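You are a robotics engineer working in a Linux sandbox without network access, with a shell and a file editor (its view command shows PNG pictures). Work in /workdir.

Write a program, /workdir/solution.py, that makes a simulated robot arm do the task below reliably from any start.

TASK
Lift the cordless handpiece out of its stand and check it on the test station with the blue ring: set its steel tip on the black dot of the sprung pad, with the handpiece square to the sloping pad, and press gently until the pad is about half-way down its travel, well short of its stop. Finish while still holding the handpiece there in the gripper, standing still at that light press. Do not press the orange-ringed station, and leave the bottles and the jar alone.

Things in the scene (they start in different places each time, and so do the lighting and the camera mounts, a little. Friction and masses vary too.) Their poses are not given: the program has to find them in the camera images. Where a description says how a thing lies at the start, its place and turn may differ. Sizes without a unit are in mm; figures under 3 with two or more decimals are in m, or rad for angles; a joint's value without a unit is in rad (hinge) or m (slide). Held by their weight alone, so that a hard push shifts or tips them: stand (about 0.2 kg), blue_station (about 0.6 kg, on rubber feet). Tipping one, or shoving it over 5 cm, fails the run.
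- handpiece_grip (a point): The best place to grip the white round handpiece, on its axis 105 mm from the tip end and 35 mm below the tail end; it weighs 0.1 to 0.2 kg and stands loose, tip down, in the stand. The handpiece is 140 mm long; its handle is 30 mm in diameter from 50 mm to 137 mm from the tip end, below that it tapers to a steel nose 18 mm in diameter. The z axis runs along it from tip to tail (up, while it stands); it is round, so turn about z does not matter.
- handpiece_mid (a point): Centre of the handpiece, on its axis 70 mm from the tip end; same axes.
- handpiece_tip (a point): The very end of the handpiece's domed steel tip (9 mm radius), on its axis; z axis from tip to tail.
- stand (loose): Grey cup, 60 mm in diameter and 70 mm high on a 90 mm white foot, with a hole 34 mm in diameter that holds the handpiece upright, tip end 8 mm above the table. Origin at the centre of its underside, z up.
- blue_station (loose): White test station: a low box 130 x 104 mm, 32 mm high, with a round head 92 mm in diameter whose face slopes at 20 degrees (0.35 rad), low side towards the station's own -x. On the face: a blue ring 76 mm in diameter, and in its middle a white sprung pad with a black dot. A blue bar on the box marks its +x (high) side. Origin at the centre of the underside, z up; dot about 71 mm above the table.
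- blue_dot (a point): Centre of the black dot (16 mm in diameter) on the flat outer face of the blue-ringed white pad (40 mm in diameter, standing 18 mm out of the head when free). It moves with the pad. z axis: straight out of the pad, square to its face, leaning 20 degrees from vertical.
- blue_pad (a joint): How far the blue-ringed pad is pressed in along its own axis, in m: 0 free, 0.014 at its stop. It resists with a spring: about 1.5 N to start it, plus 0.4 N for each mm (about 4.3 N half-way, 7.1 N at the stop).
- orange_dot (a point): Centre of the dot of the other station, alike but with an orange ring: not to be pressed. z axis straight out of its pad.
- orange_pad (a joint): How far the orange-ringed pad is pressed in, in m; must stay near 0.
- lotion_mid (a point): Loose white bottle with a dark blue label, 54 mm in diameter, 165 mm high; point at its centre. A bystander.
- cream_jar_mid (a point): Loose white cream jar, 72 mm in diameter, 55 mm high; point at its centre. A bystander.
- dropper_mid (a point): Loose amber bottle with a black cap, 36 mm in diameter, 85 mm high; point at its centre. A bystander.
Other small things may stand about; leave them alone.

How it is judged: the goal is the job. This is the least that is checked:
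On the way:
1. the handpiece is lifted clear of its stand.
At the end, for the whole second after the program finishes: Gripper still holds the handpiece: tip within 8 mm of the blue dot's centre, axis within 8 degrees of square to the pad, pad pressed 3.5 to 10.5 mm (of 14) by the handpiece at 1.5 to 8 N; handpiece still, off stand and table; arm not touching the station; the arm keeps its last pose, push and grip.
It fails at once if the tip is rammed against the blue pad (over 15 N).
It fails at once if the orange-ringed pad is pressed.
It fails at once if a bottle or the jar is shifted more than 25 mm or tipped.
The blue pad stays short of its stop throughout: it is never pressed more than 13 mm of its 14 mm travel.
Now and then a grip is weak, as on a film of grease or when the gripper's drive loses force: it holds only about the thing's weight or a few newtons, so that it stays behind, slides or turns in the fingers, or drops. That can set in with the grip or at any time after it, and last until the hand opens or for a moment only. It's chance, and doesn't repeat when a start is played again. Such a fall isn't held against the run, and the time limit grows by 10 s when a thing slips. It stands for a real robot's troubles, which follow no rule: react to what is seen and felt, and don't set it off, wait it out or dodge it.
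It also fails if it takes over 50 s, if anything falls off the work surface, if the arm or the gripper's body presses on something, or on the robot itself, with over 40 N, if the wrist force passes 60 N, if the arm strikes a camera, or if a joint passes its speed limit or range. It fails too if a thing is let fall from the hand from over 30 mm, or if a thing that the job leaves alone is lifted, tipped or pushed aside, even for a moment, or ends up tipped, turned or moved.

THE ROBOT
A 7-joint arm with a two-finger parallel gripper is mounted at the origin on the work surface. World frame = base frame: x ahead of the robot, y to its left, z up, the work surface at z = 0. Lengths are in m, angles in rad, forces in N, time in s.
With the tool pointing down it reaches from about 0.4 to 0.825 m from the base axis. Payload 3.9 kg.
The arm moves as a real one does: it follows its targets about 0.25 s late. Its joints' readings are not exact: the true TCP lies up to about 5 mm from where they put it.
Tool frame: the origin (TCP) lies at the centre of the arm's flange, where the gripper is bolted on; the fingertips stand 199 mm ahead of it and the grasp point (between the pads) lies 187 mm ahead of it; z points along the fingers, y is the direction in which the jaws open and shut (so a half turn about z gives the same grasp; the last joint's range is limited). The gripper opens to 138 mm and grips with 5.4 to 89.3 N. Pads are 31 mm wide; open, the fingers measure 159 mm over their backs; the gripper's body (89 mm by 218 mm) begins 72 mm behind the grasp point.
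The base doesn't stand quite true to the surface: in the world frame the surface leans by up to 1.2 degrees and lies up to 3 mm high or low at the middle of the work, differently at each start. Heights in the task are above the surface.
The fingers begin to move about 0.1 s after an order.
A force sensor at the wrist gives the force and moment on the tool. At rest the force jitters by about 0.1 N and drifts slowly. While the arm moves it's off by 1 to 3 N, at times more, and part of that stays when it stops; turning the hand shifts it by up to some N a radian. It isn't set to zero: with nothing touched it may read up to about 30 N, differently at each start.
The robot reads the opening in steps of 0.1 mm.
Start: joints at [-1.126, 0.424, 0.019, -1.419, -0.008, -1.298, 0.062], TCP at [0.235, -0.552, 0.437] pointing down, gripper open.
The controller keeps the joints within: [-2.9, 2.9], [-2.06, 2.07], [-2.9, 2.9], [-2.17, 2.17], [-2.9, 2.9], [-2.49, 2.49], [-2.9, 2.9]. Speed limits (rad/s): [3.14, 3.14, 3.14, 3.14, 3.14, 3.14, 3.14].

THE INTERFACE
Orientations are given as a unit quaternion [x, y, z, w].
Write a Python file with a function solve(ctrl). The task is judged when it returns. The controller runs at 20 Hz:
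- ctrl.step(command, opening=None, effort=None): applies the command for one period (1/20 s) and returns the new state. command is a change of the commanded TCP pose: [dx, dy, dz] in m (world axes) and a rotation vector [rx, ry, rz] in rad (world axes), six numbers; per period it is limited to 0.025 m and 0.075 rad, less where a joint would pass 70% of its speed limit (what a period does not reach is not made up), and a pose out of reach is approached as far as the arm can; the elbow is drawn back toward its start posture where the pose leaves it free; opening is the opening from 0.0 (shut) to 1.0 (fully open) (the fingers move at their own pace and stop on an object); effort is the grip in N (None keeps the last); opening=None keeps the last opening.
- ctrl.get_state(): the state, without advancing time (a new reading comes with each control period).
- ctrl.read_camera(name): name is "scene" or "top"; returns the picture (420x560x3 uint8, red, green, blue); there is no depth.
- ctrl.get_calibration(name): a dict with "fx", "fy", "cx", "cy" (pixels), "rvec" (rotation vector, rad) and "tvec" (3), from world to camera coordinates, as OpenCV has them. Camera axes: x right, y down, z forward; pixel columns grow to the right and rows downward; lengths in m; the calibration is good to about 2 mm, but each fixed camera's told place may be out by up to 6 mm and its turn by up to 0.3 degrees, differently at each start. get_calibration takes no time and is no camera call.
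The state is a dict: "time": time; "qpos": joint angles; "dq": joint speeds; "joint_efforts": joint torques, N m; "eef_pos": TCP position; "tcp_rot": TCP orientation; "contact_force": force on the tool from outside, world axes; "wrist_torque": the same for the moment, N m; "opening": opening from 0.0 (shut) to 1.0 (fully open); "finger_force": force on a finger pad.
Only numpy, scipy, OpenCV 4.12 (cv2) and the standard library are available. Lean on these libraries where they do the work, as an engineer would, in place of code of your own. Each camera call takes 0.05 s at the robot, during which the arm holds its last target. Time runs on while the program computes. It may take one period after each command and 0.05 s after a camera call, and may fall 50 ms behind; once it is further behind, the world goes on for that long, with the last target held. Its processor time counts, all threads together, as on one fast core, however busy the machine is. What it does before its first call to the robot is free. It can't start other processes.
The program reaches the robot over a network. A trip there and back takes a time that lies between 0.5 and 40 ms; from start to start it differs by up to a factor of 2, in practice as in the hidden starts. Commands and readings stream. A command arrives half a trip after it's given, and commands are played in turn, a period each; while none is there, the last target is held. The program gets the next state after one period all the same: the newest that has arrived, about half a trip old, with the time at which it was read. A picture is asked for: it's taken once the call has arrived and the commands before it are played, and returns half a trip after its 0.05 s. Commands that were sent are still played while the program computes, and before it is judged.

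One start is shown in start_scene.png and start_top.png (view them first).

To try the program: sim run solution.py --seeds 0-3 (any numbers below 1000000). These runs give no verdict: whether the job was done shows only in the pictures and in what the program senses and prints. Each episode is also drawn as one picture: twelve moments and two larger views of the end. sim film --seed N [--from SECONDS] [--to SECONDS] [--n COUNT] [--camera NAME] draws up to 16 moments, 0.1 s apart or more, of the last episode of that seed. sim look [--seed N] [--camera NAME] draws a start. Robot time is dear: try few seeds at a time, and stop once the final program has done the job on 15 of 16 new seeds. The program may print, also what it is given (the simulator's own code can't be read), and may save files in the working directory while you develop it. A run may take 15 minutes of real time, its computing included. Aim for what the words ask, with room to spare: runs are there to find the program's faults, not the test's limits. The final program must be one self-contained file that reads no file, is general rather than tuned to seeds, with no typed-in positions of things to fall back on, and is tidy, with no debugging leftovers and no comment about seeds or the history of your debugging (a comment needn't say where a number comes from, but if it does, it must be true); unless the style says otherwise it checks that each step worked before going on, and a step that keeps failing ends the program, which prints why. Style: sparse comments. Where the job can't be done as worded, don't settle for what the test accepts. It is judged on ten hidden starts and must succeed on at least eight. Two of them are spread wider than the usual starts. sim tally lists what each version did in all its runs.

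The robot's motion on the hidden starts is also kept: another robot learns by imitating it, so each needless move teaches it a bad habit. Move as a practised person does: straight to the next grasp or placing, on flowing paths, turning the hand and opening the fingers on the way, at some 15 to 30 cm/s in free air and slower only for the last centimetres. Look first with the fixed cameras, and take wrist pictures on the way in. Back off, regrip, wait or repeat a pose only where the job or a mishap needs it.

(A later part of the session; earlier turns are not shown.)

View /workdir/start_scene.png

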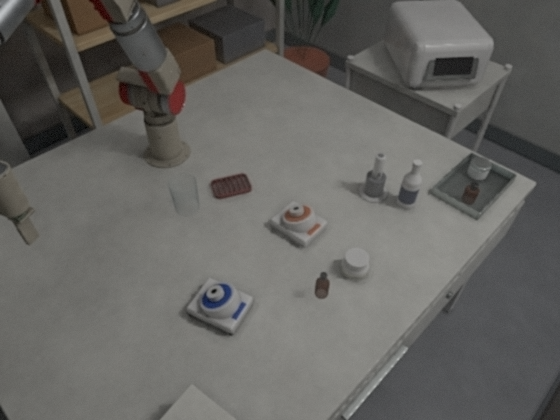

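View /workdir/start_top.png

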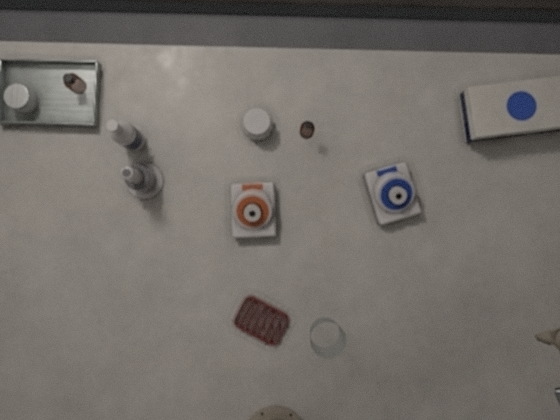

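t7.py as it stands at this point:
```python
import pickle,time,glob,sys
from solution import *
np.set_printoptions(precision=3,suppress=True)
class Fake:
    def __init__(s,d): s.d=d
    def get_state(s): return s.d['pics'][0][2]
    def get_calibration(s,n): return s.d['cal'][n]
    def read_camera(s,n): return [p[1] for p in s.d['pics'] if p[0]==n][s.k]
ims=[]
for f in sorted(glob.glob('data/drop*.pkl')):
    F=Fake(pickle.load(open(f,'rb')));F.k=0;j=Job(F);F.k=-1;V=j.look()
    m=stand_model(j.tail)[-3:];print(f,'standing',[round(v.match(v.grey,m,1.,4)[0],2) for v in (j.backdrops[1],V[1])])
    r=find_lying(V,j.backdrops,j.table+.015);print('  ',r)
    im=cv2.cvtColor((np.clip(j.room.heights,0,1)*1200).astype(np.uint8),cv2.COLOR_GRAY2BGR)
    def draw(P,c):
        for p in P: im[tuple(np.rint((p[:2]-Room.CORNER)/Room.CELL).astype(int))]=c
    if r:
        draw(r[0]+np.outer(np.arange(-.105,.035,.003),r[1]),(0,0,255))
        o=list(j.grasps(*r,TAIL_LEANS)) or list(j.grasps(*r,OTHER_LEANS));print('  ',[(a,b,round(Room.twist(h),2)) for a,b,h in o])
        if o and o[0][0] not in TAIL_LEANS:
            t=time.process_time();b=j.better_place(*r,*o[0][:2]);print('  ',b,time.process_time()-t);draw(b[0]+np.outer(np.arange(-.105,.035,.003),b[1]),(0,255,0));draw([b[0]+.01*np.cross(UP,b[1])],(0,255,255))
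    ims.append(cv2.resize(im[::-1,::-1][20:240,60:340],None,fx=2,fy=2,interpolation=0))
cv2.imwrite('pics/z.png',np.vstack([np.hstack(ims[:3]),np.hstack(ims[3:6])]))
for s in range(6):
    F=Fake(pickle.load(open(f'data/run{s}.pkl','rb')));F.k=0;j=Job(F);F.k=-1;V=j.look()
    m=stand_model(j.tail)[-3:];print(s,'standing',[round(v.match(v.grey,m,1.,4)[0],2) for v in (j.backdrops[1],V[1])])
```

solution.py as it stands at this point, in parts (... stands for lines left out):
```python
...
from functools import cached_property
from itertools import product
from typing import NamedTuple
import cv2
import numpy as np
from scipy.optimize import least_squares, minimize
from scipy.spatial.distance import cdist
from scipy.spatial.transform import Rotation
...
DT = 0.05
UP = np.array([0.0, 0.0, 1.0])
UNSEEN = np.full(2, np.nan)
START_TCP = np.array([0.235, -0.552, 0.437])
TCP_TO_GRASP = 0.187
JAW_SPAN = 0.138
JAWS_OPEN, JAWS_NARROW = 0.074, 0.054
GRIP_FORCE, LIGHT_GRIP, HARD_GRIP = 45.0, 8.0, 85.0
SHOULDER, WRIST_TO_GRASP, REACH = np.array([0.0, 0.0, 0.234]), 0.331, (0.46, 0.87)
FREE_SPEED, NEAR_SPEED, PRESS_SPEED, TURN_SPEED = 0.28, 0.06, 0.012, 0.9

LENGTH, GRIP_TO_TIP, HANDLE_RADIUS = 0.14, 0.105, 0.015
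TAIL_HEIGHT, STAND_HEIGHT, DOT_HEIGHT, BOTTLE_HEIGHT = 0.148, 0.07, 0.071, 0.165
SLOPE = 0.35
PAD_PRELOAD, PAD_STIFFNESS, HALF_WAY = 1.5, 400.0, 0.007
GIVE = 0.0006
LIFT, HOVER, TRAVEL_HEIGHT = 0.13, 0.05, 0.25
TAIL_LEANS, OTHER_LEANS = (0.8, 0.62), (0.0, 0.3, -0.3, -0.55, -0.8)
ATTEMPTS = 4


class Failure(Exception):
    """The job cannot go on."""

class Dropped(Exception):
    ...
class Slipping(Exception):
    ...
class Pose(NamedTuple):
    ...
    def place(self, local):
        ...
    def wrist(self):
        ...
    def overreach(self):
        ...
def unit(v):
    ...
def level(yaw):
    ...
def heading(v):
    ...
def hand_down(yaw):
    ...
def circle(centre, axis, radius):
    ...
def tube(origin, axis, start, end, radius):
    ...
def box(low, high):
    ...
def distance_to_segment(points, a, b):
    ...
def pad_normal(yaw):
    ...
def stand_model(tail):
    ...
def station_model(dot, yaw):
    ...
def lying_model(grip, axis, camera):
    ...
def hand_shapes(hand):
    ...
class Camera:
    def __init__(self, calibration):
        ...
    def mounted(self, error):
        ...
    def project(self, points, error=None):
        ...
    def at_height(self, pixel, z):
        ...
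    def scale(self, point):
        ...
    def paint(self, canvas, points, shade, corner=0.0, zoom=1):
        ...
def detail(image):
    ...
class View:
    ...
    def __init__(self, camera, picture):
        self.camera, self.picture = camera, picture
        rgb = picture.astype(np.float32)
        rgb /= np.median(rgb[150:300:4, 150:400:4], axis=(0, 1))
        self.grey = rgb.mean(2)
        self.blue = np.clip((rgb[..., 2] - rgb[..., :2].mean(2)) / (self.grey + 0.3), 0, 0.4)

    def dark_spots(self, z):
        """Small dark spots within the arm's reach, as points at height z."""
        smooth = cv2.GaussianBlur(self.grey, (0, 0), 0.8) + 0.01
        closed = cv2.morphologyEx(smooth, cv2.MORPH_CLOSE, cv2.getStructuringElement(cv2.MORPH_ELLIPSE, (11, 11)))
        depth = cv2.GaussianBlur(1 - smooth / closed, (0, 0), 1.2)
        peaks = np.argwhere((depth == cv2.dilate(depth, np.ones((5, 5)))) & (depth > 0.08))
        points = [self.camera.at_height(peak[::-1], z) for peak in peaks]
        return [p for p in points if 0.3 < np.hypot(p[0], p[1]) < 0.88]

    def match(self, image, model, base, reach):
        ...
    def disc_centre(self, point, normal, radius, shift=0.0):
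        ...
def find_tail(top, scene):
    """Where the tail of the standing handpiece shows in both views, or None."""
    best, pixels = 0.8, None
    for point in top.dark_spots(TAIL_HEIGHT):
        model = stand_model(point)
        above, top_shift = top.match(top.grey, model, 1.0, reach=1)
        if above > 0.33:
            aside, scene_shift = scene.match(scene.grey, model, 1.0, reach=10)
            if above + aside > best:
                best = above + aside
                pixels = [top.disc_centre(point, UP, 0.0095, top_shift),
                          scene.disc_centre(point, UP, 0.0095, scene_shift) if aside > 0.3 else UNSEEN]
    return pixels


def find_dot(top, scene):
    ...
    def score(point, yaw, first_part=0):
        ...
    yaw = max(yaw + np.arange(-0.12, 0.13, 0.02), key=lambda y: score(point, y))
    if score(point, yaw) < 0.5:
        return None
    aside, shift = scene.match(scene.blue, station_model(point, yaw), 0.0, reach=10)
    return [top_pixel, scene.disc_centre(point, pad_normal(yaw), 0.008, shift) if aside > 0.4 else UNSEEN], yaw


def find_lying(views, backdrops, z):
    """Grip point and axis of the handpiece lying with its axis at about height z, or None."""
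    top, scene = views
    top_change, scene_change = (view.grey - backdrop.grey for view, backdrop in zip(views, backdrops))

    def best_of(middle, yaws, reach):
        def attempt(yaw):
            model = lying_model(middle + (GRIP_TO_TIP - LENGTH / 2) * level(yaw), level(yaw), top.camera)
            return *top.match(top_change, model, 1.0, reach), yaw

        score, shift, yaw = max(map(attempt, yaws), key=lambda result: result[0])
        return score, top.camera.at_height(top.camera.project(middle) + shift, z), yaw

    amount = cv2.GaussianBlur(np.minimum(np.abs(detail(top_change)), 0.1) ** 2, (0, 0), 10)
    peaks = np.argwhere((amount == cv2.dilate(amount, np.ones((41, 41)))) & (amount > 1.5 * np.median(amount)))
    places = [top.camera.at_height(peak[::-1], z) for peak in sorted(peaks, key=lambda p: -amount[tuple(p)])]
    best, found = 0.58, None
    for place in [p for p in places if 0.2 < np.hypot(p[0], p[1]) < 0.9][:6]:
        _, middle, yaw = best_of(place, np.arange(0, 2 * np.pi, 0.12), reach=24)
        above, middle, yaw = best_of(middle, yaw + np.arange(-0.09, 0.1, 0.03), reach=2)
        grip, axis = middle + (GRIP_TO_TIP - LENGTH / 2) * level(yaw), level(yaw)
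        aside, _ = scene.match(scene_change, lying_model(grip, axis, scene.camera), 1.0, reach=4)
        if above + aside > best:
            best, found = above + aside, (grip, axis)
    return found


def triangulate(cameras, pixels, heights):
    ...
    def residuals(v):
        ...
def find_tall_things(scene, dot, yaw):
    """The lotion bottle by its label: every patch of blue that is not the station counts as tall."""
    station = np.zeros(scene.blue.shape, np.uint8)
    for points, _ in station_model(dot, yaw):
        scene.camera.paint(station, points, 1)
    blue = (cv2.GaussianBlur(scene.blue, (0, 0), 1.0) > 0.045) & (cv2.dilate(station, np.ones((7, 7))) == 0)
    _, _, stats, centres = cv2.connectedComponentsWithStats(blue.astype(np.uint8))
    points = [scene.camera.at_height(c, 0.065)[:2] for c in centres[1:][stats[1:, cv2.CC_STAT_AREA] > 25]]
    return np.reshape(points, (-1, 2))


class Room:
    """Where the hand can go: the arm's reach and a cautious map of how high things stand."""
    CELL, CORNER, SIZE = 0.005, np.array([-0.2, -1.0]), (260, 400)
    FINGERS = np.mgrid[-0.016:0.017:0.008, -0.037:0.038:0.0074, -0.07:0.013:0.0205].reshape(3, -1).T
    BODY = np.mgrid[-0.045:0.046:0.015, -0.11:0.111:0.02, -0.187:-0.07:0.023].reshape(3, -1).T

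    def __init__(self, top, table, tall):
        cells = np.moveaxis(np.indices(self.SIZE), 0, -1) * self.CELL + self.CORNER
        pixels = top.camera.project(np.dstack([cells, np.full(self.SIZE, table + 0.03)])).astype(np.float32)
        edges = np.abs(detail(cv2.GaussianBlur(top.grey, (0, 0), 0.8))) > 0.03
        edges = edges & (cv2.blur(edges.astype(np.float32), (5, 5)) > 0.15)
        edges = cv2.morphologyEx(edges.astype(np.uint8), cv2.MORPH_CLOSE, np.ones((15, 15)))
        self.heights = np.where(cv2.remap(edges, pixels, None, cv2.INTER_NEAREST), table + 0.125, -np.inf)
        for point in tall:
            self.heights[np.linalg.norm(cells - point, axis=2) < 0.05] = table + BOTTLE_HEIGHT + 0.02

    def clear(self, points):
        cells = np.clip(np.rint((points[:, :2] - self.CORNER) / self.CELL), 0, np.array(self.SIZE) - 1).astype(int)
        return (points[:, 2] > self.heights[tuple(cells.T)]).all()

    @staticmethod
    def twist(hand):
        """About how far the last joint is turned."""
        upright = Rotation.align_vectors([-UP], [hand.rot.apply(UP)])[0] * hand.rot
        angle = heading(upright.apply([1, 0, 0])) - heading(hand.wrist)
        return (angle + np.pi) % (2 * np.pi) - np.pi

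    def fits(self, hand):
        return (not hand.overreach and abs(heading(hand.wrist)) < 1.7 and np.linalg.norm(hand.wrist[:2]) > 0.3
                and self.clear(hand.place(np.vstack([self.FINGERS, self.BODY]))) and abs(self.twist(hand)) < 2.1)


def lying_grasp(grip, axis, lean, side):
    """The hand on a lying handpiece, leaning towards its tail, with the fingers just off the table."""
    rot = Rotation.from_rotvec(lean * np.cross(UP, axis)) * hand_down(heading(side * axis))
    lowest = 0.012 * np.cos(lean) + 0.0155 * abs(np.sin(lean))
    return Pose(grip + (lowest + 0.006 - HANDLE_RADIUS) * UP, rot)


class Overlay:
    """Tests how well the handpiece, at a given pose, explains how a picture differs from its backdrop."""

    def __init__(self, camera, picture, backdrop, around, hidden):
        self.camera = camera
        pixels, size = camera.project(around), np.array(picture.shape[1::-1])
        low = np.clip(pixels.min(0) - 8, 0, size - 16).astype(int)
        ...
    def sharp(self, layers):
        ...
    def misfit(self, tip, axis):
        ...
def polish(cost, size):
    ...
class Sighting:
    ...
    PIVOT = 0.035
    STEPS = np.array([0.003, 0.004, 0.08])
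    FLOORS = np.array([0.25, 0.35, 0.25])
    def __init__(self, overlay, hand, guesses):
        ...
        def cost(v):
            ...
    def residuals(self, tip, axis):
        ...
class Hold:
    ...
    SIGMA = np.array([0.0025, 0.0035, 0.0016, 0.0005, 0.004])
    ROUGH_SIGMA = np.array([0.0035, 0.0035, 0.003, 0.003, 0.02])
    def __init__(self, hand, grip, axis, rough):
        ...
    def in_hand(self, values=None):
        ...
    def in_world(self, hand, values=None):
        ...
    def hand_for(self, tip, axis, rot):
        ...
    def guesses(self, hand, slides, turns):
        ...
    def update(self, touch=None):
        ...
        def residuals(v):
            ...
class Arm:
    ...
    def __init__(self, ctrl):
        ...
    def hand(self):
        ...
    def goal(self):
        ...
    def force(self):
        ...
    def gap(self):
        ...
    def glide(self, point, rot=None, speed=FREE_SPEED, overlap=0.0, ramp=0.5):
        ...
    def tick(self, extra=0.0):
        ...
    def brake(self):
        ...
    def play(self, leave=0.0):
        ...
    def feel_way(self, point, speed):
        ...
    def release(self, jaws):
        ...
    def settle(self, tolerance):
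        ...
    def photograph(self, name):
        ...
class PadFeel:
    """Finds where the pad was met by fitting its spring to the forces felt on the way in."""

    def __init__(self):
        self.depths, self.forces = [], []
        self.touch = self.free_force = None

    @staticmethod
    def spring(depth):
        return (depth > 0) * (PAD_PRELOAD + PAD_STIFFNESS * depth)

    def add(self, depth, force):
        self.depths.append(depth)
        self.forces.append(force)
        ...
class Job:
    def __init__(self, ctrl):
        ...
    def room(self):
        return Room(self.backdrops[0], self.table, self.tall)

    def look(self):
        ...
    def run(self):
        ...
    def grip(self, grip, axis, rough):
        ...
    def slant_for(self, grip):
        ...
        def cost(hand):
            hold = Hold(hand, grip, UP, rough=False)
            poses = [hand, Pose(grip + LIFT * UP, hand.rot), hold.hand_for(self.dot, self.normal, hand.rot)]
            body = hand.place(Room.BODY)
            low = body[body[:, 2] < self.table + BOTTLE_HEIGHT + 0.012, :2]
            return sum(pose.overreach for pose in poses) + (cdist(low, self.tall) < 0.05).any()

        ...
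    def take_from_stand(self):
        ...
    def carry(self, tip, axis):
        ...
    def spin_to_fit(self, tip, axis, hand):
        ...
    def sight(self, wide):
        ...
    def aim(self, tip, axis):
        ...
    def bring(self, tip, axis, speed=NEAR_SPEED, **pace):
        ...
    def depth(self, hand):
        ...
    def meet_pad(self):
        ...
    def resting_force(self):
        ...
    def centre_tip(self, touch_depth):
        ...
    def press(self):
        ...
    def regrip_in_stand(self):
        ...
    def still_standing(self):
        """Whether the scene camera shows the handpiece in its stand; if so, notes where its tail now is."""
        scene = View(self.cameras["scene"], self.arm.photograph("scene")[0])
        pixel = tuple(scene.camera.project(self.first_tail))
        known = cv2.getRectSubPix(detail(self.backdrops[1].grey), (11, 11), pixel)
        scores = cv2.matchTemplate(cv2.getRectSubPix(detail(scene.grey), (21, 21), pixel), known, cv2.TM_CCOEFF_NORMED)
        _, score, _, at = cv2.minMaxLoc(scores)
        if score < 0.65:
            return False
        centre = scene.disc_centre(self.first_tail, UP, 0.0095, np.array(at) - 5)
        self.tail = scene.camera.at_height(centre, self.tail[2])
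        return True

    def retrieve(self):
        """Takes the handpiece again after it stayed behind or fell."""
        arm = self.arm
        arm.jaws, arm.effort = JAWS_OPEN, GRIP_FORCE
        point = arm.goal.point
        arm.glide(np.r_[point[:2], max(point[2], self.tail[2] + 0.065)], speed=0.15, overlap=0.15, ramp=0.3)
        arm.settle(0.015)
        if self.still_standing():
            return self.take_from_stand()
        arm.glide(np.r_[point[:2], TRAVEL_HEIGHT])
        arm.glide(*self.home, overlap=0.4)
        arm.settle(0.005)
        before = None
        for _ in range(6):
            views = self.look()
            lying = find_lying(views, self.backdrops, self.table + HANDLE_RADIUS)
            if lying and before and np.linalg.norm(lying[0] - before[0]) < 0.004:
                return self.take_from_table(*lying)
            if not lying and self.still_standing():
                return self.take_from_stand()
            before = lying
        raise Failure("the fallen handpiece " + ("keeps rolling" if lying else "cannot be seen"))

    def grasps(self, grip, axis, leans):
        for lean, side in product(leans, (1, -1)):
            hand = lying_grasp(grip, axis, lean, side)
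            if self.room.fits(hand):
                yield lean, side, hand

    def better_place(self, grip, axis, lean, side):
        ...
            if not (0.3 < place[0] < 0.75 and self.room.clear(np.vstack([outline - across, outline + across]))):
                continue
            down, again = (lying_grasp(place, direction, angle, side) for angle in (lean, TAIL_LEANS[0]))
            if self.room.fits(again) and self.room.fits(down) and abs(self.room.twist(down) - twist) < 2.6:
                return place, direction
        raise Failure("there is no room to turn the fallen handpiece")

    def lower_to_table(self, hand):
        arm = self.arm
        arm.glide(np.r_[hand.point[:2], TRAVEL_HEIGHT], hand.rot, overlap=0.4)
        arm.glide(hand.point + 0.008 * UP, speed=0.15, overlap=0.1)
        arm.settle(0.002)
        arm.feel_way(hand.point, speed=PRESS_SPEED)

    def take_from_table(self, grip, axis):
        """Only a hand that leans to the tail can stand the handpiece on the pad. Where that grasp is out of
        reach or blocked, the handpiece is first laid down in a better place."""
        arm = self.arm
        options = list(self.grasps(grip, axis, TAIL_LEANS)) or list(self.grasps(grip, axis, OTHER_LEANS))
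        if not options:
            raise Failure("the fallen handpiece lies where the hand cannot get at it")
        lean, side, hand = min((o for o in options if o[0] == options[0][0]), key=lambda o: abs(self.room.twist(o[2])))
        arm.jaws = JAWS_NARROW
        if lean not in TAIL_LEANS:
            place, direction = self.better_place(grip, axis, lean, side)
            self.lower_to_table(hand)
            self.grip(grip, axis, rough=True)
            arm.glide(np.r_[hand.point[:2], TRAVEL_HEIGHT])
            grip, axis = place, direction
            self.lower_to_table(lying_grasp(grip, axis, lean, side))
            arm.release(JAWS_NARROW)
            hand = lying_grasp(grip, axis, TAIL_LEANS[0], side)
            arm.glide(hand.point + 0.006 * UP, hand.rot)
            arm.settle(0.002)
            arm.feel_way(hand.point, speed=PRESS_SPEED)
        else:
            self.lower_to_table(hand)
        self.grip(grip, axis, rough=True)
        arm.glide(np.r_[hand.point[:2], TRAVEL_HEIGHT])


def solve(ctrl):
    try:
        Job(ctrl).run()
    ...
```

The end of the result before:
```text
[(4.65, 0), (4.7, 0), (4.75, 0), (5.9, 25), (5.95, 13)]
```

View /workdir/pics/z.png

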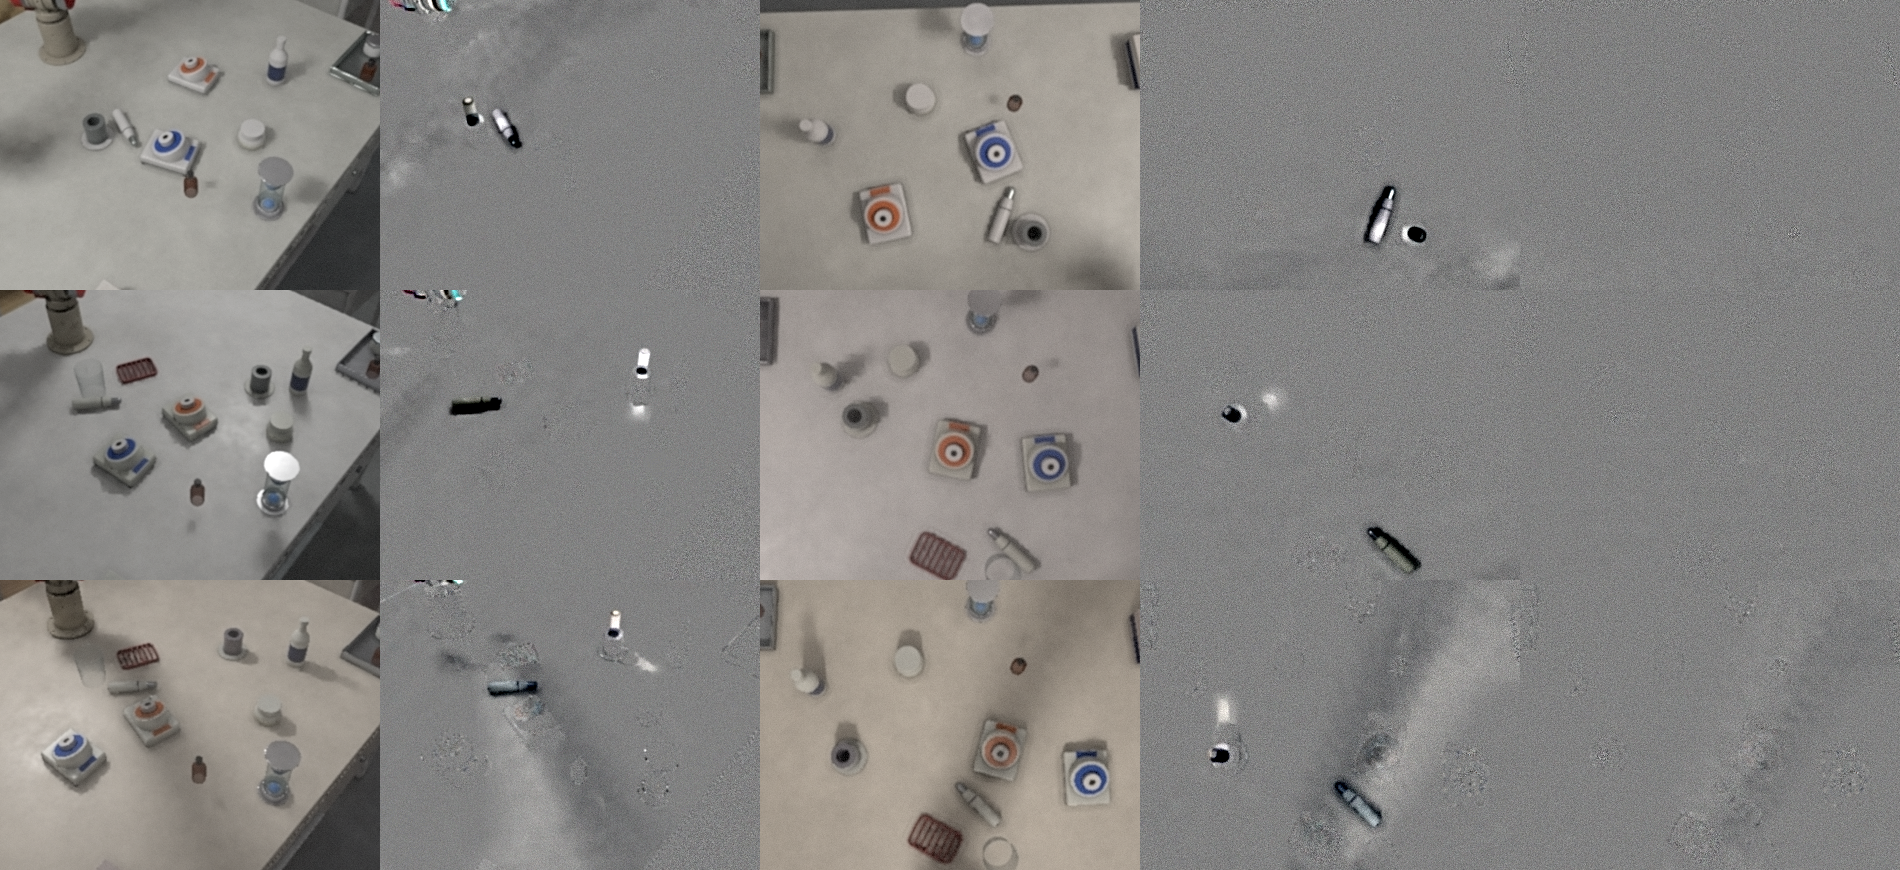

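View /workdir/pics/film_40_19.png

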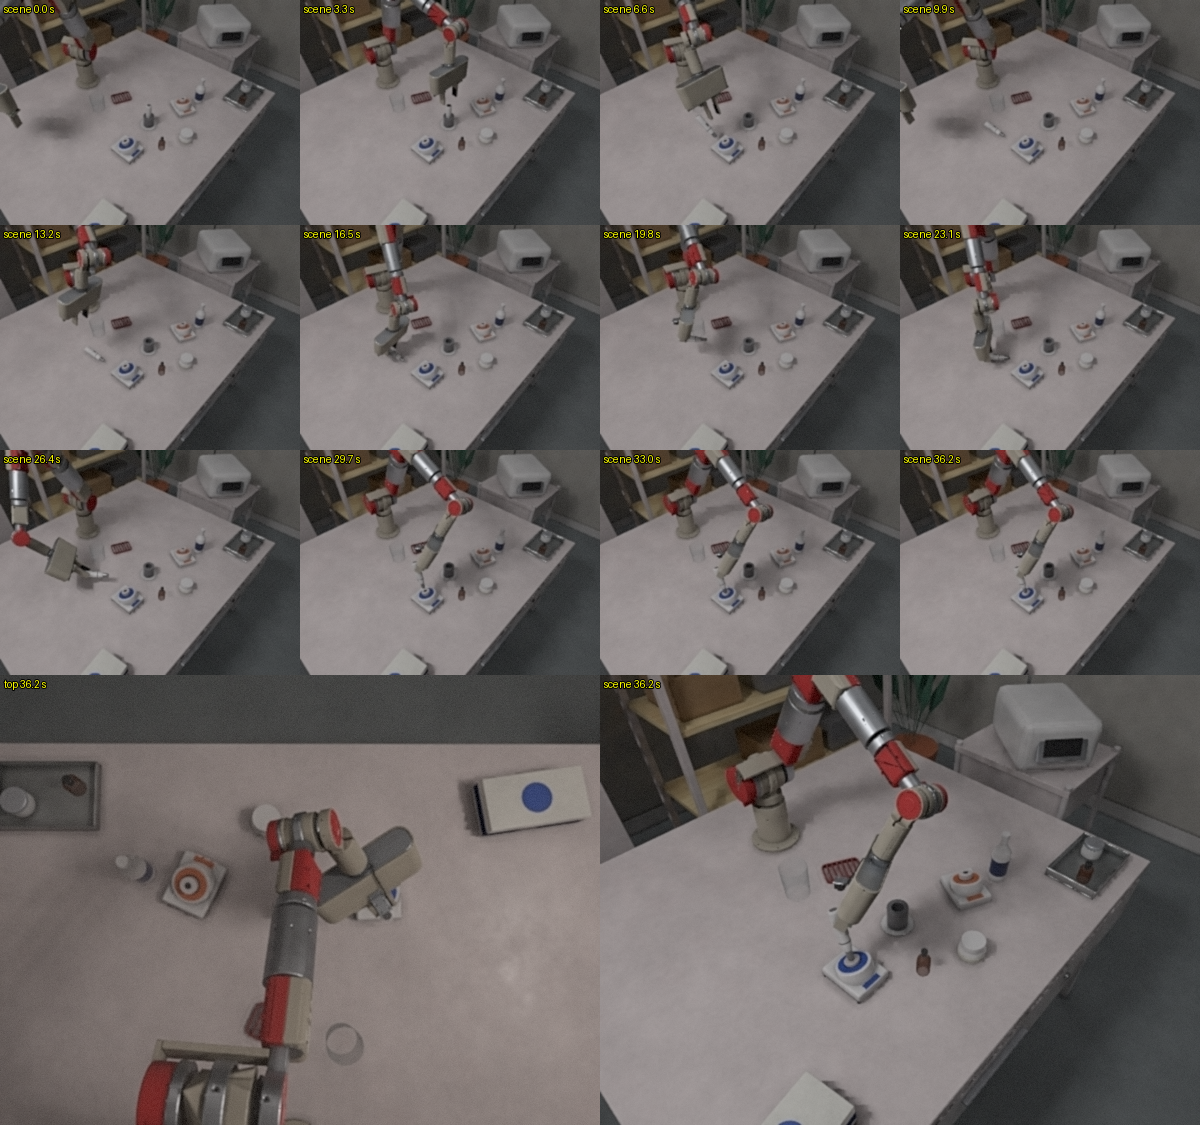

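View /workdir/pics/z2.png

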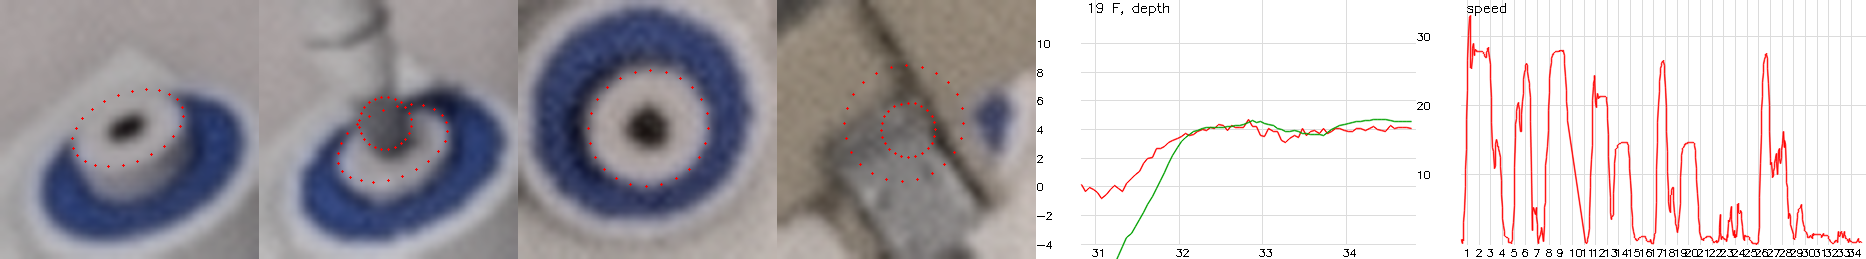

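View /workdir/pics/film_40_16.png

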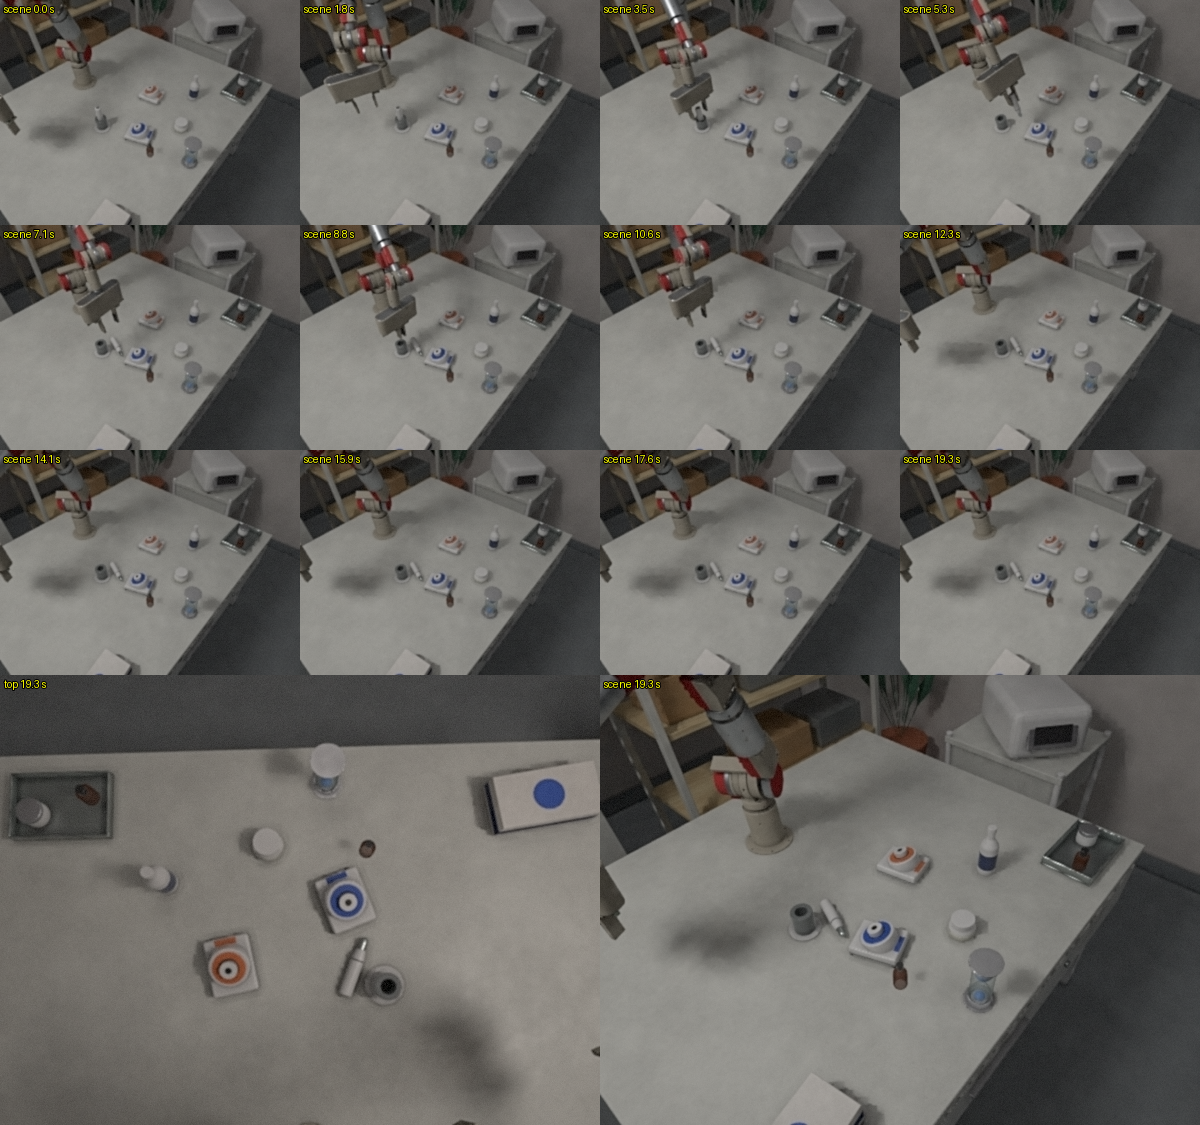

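```bash
cd /workdir; cat > t9.py <<'E'
exec(open('t7.py').read().split('ims=[]')[0])
def feats(j,pic):
    sc=View(j.cameras['scene'],pic);pixel=tuple(sc.camera.project(j.first_tail))
    known = cv2.getRectSubPix(detail(j.backdrops[1].grey), (11, 11), pixel)
    s=cv2.matchTemplate(cv2.getRectSubPix(detail(sc.grey), (21, 21), pixel), known, cv2.TM_CCOEFF_NORMED).max()
    hole=tuple(sc.camera.project(j.first_tail-.078*UP))
    g=lambda v:cv2.getRectSubPix(v.grey,(3,3),hole).mean()/cv2.getRectSubPix(v.grey,(41,41),hole).mean()
    return round(float(s),2),round(float(g(sc)/g(j.backdrops[1])),2)
for f in sorted(glob.glob('data/drop*.pkl'))+[f'data/run{s}.pkl' for s in (0,1,2,3,4,5,12,13,14,15)]:
    F=Fake(pickle.load(open(f,'rb')));F.k=0;j=Job(F);P=[p for p in F.d['pics'] if p[0]=='scene']
    print(f,[feats(j,p[1]) for p in P[1:5]])
F=Fake(pickle.load(open('data/drop16.pkl','rb')));F.k=0;j=Job(F)
for k in range(-6,0):
    F.k=k;print(find_lying(j.look(),j.backdrops,j.table+.015))
E
python3 t9.py
```

```text
data/drop10.pkl [(0.36, 0.61), (0.52, 0.58), (0.42, 0.58)]
data/drop11.pkl [(0.43, 0.31), (0.33, 0.27), (0.45, 0.29)]
data/drop16.pkl [(0.4, 0.35), (0.7, 0.34), (0.39, 0.35), (0.48, 0.36)]
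data/drop17.pkl [(0.19, 0.18), (0.23, 0.21), (0.39, 0.2), (0.38, 0.2)]
data/drop18.pkl [(0.34, 0.5), (0.23, 0.5), (0.33, 0.46), (0.37, 0.49)]
data/drop19.pkl [(0.31, 0.3), (0.34, 0.3), (0.3, 0.33), (0.34, 0.33)]
data/drop6.pkl [(0.29, 0.51), (0.33, 0.51), (0.38, 0.5)]
data/drop7.pkl [(0.46, 0.41), (0.47, 0.41), (0.49, 0.41)]
data/drop8.pkl [(0.37, 0.58), (0.34, 0.5), (0.38, 0.51)]
data/drop9.pkl [(0.93, 0.98)]
data/run0.pkl [(0.28, 0.55), (0.3, 0.53), (0.25, 0.55)]
data/run1.pkl [(0.32, 0.31), (0.28, 0.34), (0.25, 0.3)]
data/run2.pkl [(0.25, 0.24), (0.25, 1.04), (0.54, 1.1)]
data/run3.pkl [(0.37, 0.18), (0.41, 0.21), (0.34, 0.22)]
data/run4.pkl [(0.27, 0.52), (0.43, 0.52), (0.36, 0.55)]
data/run5.pkl [(0.22, 0.2), (0.24, 0.24), (0.38, 0.23)]
data/run12.pkl [(0.79, 1.08), (0.49, 0.43), (0.54, 0.43), (0.56, 0.43)]
data/run13.pkl [(0.94, 0.99), (0.93, 0.98), (0.45, 0.23), (0.51, 0.23)]
data/run14.pkl [(0.94, 0.96), (0.95, 0.96), (0.47, 0.53), (0.37, 0.53)]
data/run15.pkl [(0.93, 1.02), (0.93, 1.02), (0.5, 0.4), (0.34, 0.39)]
None
(array([ 0.388, -0.099,  0.015]), array([-0.973,  0.23 ,  0.   ]))
None
None
(array([ 0.391, -0.098,  0.015]), array([-0.966,  0.259,  0.   ]))
(array([ 0.388, -0.099,  0.015]), array([-0.973,  0.23 ,  0.   ]))
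```

```bash
cd /workdir; python3 - <<'E'
s=open('solution.py').read()
def rep(a,b,n=1):
    global s
    assert s.count(a)>=1,a
    s=s.replace(a,b,n)
def between(a,b,new):
    global s
    i=s.index(a);j=s.index(b,i);s=s[:i]+new+s[j:]
rep('def find_lying(views, backdrops, z):','def find_lying(views, backdrops, z, vacated):')
rep('''    top_change, scene_change = (view.grey - backdrop.grey for view, backdrop in zip(views, backdrops))
''','''    top_change, scene_change = (view.change_from(backdrop, vacated) for view, backdrop in zip(views, backdrops))
''')
rep('''    def dark_spots(self''','''    def change_from(self, backdrop, ignored):
        change, mask = self.grey - backdrop.grey, np.zeros(self.grey.shape, np.uint8)
        self.camera.paint(mask, ignored, 1)
        change[cv2.dilate(mask, np.ones((5, 5))) > 0] = 0
        return np.clip(change, -0.3, 0.3)

    def dark_spots(self''')
rep('find_lying(views, self.backdrops, self.table + HANDLE_RADIUS)','find_lying(views, self.backdrops, self.table + HANDLE_RADIUS, self.vacated)')
rep('''        if above + aside > best:
            best, found = above + aside, (grip, axis)''','''        print('(%.2f %.2f)'%(above,aside),end=' ')
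        if above + aside > best:
            best, found = above + aside, (grip, axis)''')
rep('''        if score < 0.65:
            return False
''','''        hole = tuple(scene.camera.project(self.first_tail + (STAND_HEIGHT - TAIL_HEIGHT) * UP))
        now, first = (cv2.getRectSubPix(view.grey, (3, 3), hole).mean() / cv2.getRectSubPix(view.grey, (41, 41), hole).mean()
                      for view in (scene, self.backdrops[1]))
        if score < 0.65 or now < 0.78 * first:
            return False
''')
between('class Room:','    @staticmethod\n    def twist','''class Room:
    """Where the hand can go: within reach, and not where both cameras saw something other than the table."""
    FINGERS = np.mgrid[-0.016:0.017:0.008, -0.038:0.039:0.0076, -0.07:0.013:0.01025].reshape(3, -1).T
    BODY = np.mgrid[-0.045:0.046:0.01, -0.11:0.111:0.01, -0.186:-0.065:0.02].reshape(3, -1).T

    def __init__(self, backdrops, table, tall):
        self.table, self.tall, self.masks = table, tall, []
        for view in backdrops:
            edges = np.abs(detail(cv2.GaussianBlur(view.grey, (0, 0), 0.8))) > 0.022
            edges &= cv2.blur(edges.astype(np.float32), (5, 5)) > 0.2
            outlines = cv2.morphologyEx(edges.astype(np.uint8), cv2.MORPH_CLOSE, np.ones((13, 13)))
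            holes, _ = cv2.findContours(outlines, cv2.RETR_LIST, cv2.CHAIN_APPROX_SIMPLE)
            for hole in holes:
                if cv2.contourArea(hole) < 900:
                    cv2.drawContours(outlines, [hole], 0, 1, cv2.FILLED)
            self.masks.append((view.camera, outlines > 0))

    def clear(self, points):
        points = points[points[:, 2] < self.table + BOTTLE_HEIGHT + 0.012]
        taken = True
        for camera, mask in self.masks:
            x, y = np.clip(np.rint(camera.project(points)), 0, np.array(mask.shape[::-1]) - 1).astype(int).T
            taken &= mask[y, x]
        return not taken.any() and not (cdist(points[:, :2], self.tall) < 0.045).any()

''')
rep('Room(self.backdrops[0], self.table','Room(self.backdrops, self.table')
rep('''        return (not hand.overreach and abs(heading(hand.wrist)) < 1.7 and np.linalg.norm(hand.wrist[:2]) > 0.3
''','''        return (hand.overreach < 0.02 and abs(heading(hand.wrist)) < 1.7 and np.linalg.norm(hand.wrist[:2]) > 0.3
''')
between('def lying_grasp','class Overlay','''class TableGrasp(NamedTuple):
    """A grasp of the lying handpiece: the hand's lean and shift towards its tail, and which way round it is."""
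    lean: float
    shift: float
    side: int

    def hand(self, grip, axis):
        rot = Rotation.from_rotvec(self.lean * np.cross(UP, axis)) * hand_down(heading(self.side * axis))
        lowest = 0.012 * np.cos(self.lean) + 0.0155 * abs(np.sin(self.lean))
        return Pose(grip + self.shift * axis + (lowest + 0.006 - HANDLE_RADIUS) * UP, rot)


''')
between('    def grasps(self','    def lower_to_table','''    def choose_grasp(self, grip, axis, leans, shifts):
        for lean, shift in product(leans, shifts):
            options = [g for g in (TableGrasp(lean, shift, 1), TableGrasp(lean, shift, -1)) if self.room.fits(g.hand(grip, axis))]
            if options:
                return min(options, key=lambda g: abs(self.room.twist(g.hand(grip, axis))))
        return None

    def better_place(self, grip, axis, first, second):
        """The nearest place and direction in which the first grasp can lay the handpiece for the second."""
        twist = self.room.twist(first.hand(grip, axis))
        shifts = np.arange(-0.3, 0.31, 0.03)
        options = product(shifts, shifts, np.arange(-2.4, 2.5, 0.3))
        for dx, dy, turn in sorted(options, key=lambda o: np.hypot(o[0], o[1]) + 0.08 * abs(o[2])):
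            place, direction = grip + [dx, dy, 0], level(heading(axis) + turn)
            line, across = place + np.outer(np.arange(-0.12, 0.051, 0.01), direction), 0.025 * np.cross(UP, direction)
            if not (0.3 < place[0] < 0.75 and self.room.clear(np.vstack([line - across, line, line + across]))):
                continue
            down, again = first.hand(place, direction), second.hand(place, direction)
            if self.room.fits(again) and self.room.fits(down) and abs(self.room.twist(down) - twist) < 2.6:
                return place, direction
        raise Failure("there is no room to turn the fallen handpiece")

''')
between('''        options = list(self.grasps(''','\n\n\ndef solve','''        arm.jaws = JAWS_NARROW
        grasp = self.choose_grasp(grip, axis, TAIL_LEANS, (0.0, 0.012, -0.012))
        if grasp:
            self.lower_to_table(grasp.hand(grip, axis))
        else:
            first = self.choose_grasp(grip, axis, OTHER_LEANS, (-0.02, 0.0, -0.035, 0.018))
            if not first:
                raise Failure("the fallen handpiece lies where the hand cannot get at it")
            grasp = TableGrasp(TAIL_LEANS[0], 0.0, first.side)
            place, direction = self.better_place(grip, axis, first, grasp)
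            self.lower_to_table(first.hand(grip, axis))
            self.grip(grip, axis, rough=True)
            self.rise()
            grip, axis = place, direction
            self.lower_to_table(first.hand(grip, axis))
            arm.release(JAWS_NARROW)
            hand = grasp.hand(grip, axis)
            arm.glide(hand.point + 0.006 * UP, hand.rot)
            arm.settle(0.002)
            arm.feel_way(hand.point, speed=PRESS_SPEED)
        self.grip(grip, axis, rough=True)
        self.rise()''')
rep('''    def lower_to_table(self''','''    def rise(self):
        self.arm.glide(np.r_[self.arm.goal.point[:2], TRAVEL_HEIGHT])

    def lower_to_table(self''')
rep("        arm.glide(np.r_[point[:2], TRAVEL_HEIGHT])\n","        self.rise()\n")
rep("(0.0, 0.3, -0.3, -0.55, -0.8)","(0.0, 0.25, -0.2, -0.4, -0.6, -0.8)")
rep('''            body = hand.place(Room.BODY)
''','''            body = hand.place(Room.BODY[::3])
''')
between('''        before = None
        for _ in range(6):''','    def choose_grasp','''        before = None
        for _ in range(6):
            lying = find_lying(self.look(), self.backdrops, self.table + HANDLE_RADIUS, self.vacated)
            if lying and before and np.linalg.norm(lying[0] - before[0]) < 0.005:
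                return self.take_from_table(*lying)
            if not lying and self.still_standing():
                return self.take_from_stand()
            before = lying or before
        raise Failure("the fallen handpiece is not seen lying still")

''')
open('solution.py','w').write(s)
E
cat > t7b.py <<'E'
exec(open('t7.py').read().split('ims=[]')[0])
ims=[]
for f in sorted(glob.glob('data/drop*.pkl')):
    F=Fake(pickle.load(open(f,'rb')));F.k=0;j=Job(F);F.k=-1 if '19' not in f else -2
    P=[[p[1] for p in F.d['pics'] if p[0]==n] for n in ('top','scene')]
    V=j.look() if '19' not in f else [View(j.cameras['top'],P[0][2]),View(j.cameras['scene'],P[1][4])]
    print(f,end=' ');r=find_lying(V,j.backdrops,j.table+.015,j.vacated);print('\n  ',r)
    if r:
        g=j.choose_grasp(*r,TAIL_LEANS,(0,.012,-.012));o=g or j.choose_grasp(*r,OTHER_LEANS,(-0.02, 0.0, -0.035, 0.018));print('  ',o)
        if o and not g:
            t=time.process_time();print('  ',j.better_place(*r,o,TableGrasp(.8,0,o.side)),time.process_time()-t)
    for v,(c,m) in zip(V,j.room.masks):
        im=np.clip(v.picture[...,::-1]*1.4,0,255).astype(np.uint8);im[m,2]=255;ims.append(im[80:390,90:470])
cv2.imwrite('pics/z.png',np.vstack([np.hstack(ims[i:i+4]) for i in range(0,20,4)]))
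E
export OMP_NUM_THREADS=1 OPENBLAS_NUM_THREADS=1; python3 t7b.py
```

View /workdir/pics/z.png

```text
data/drop10.pkl (0.25 0.03) (0.25 0.03) (0.37 0.15) (0.10 0.05) 
   None
data/drop11.pkl (0.22 0.02) (0.22 0.27) (0.32 0.05) (0.43 0.32) (0.12 0.04) (0.14 0.03) 
   (array([0.216, 0.2  , 0.014]), array([-0.726, -0.688,  0.   ]))
   TableGrasp(lean=-0.4, shift=-0.02, side=-1)
   (array([0.306, 0.26 , 0.014]), array([-0.737,  0.675,  0.   ])) 0.07016614999999993
data/drop16.pkl (0.35 0.37) (0.23 0.05) (0.11 0.03) (0.32 0.06) (0.18 0.07) 
   (array([ 0.407, -0.105,  0.015]), array([ 0.92 , -0.392,  0.   ]))
   None
data/drop17.pkl (0.20 0.02) (0.29 0.23) (0.11 0.11) (0.08 0.03) 
   None
data/drop18.pkl (0.23 0.04) (0.42 0.40) (0.16 0.06) (0.41 0.05) (0.34 0.02) (0.18 0.08) 
   (array([ 0.351, -0.082,  0.015]), array([-0.683, -0.73 ,  0.   ]))
   None
data/drop19.pkl (0.36 0.11) (0.24 0.04) (0.28 0.31) (0.19 0.01) (0.11 0.04) (0.11 0.05) 
   (array([ 0.339, -0.229,  0.016]), array([-0.976, -0.217,  0.   ]))
   TableGrasp(lean=0.0, shift=-0.035, side=-1)
   (array([ 0.369, -0.229,  0.016]), array([-0.683, -0.73 ,  0.   ])) 0.01959184000000036
data/drop6.pkl (0.31 0.01) (0.27 0.01) (0.22 0.22) (0.17 0.08) (0.11 0.04) 
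   None
data/drop7.pkl (0.24 0.14) (0.48 0.36) (0.26 0.02) (0.09 0.07) (0.17 0.09) (0.08 0.04) 
   (array([ 0.321, -0.088,  0.015]), array([-0.958,  0.287,  0.   ]))
   None
data/drop8.pkl (0.27 0.01) (0.23 0.04) (0.40 0.40) (0.16 0.05) (0.16 0.06) (0.15 0.16) 
   (array([ 0.401, -0.181,  0.014]), array([-0.661, -0.75 ,  0.   ]))
   TableGrasp(lean=-0.2, shift=-0.035, side=-1)
   (array([ 0.431, -0.181,  0.014]), array([-0.661, -0.75 ,  0.   ])) 0.013288850000000352
data/drop9.pkl (0.23 0.03) (0.21 0.05) (0.25 0.04) (0.23 0.01) (0.21 0.08) (0.25 0.04) 
   None
```

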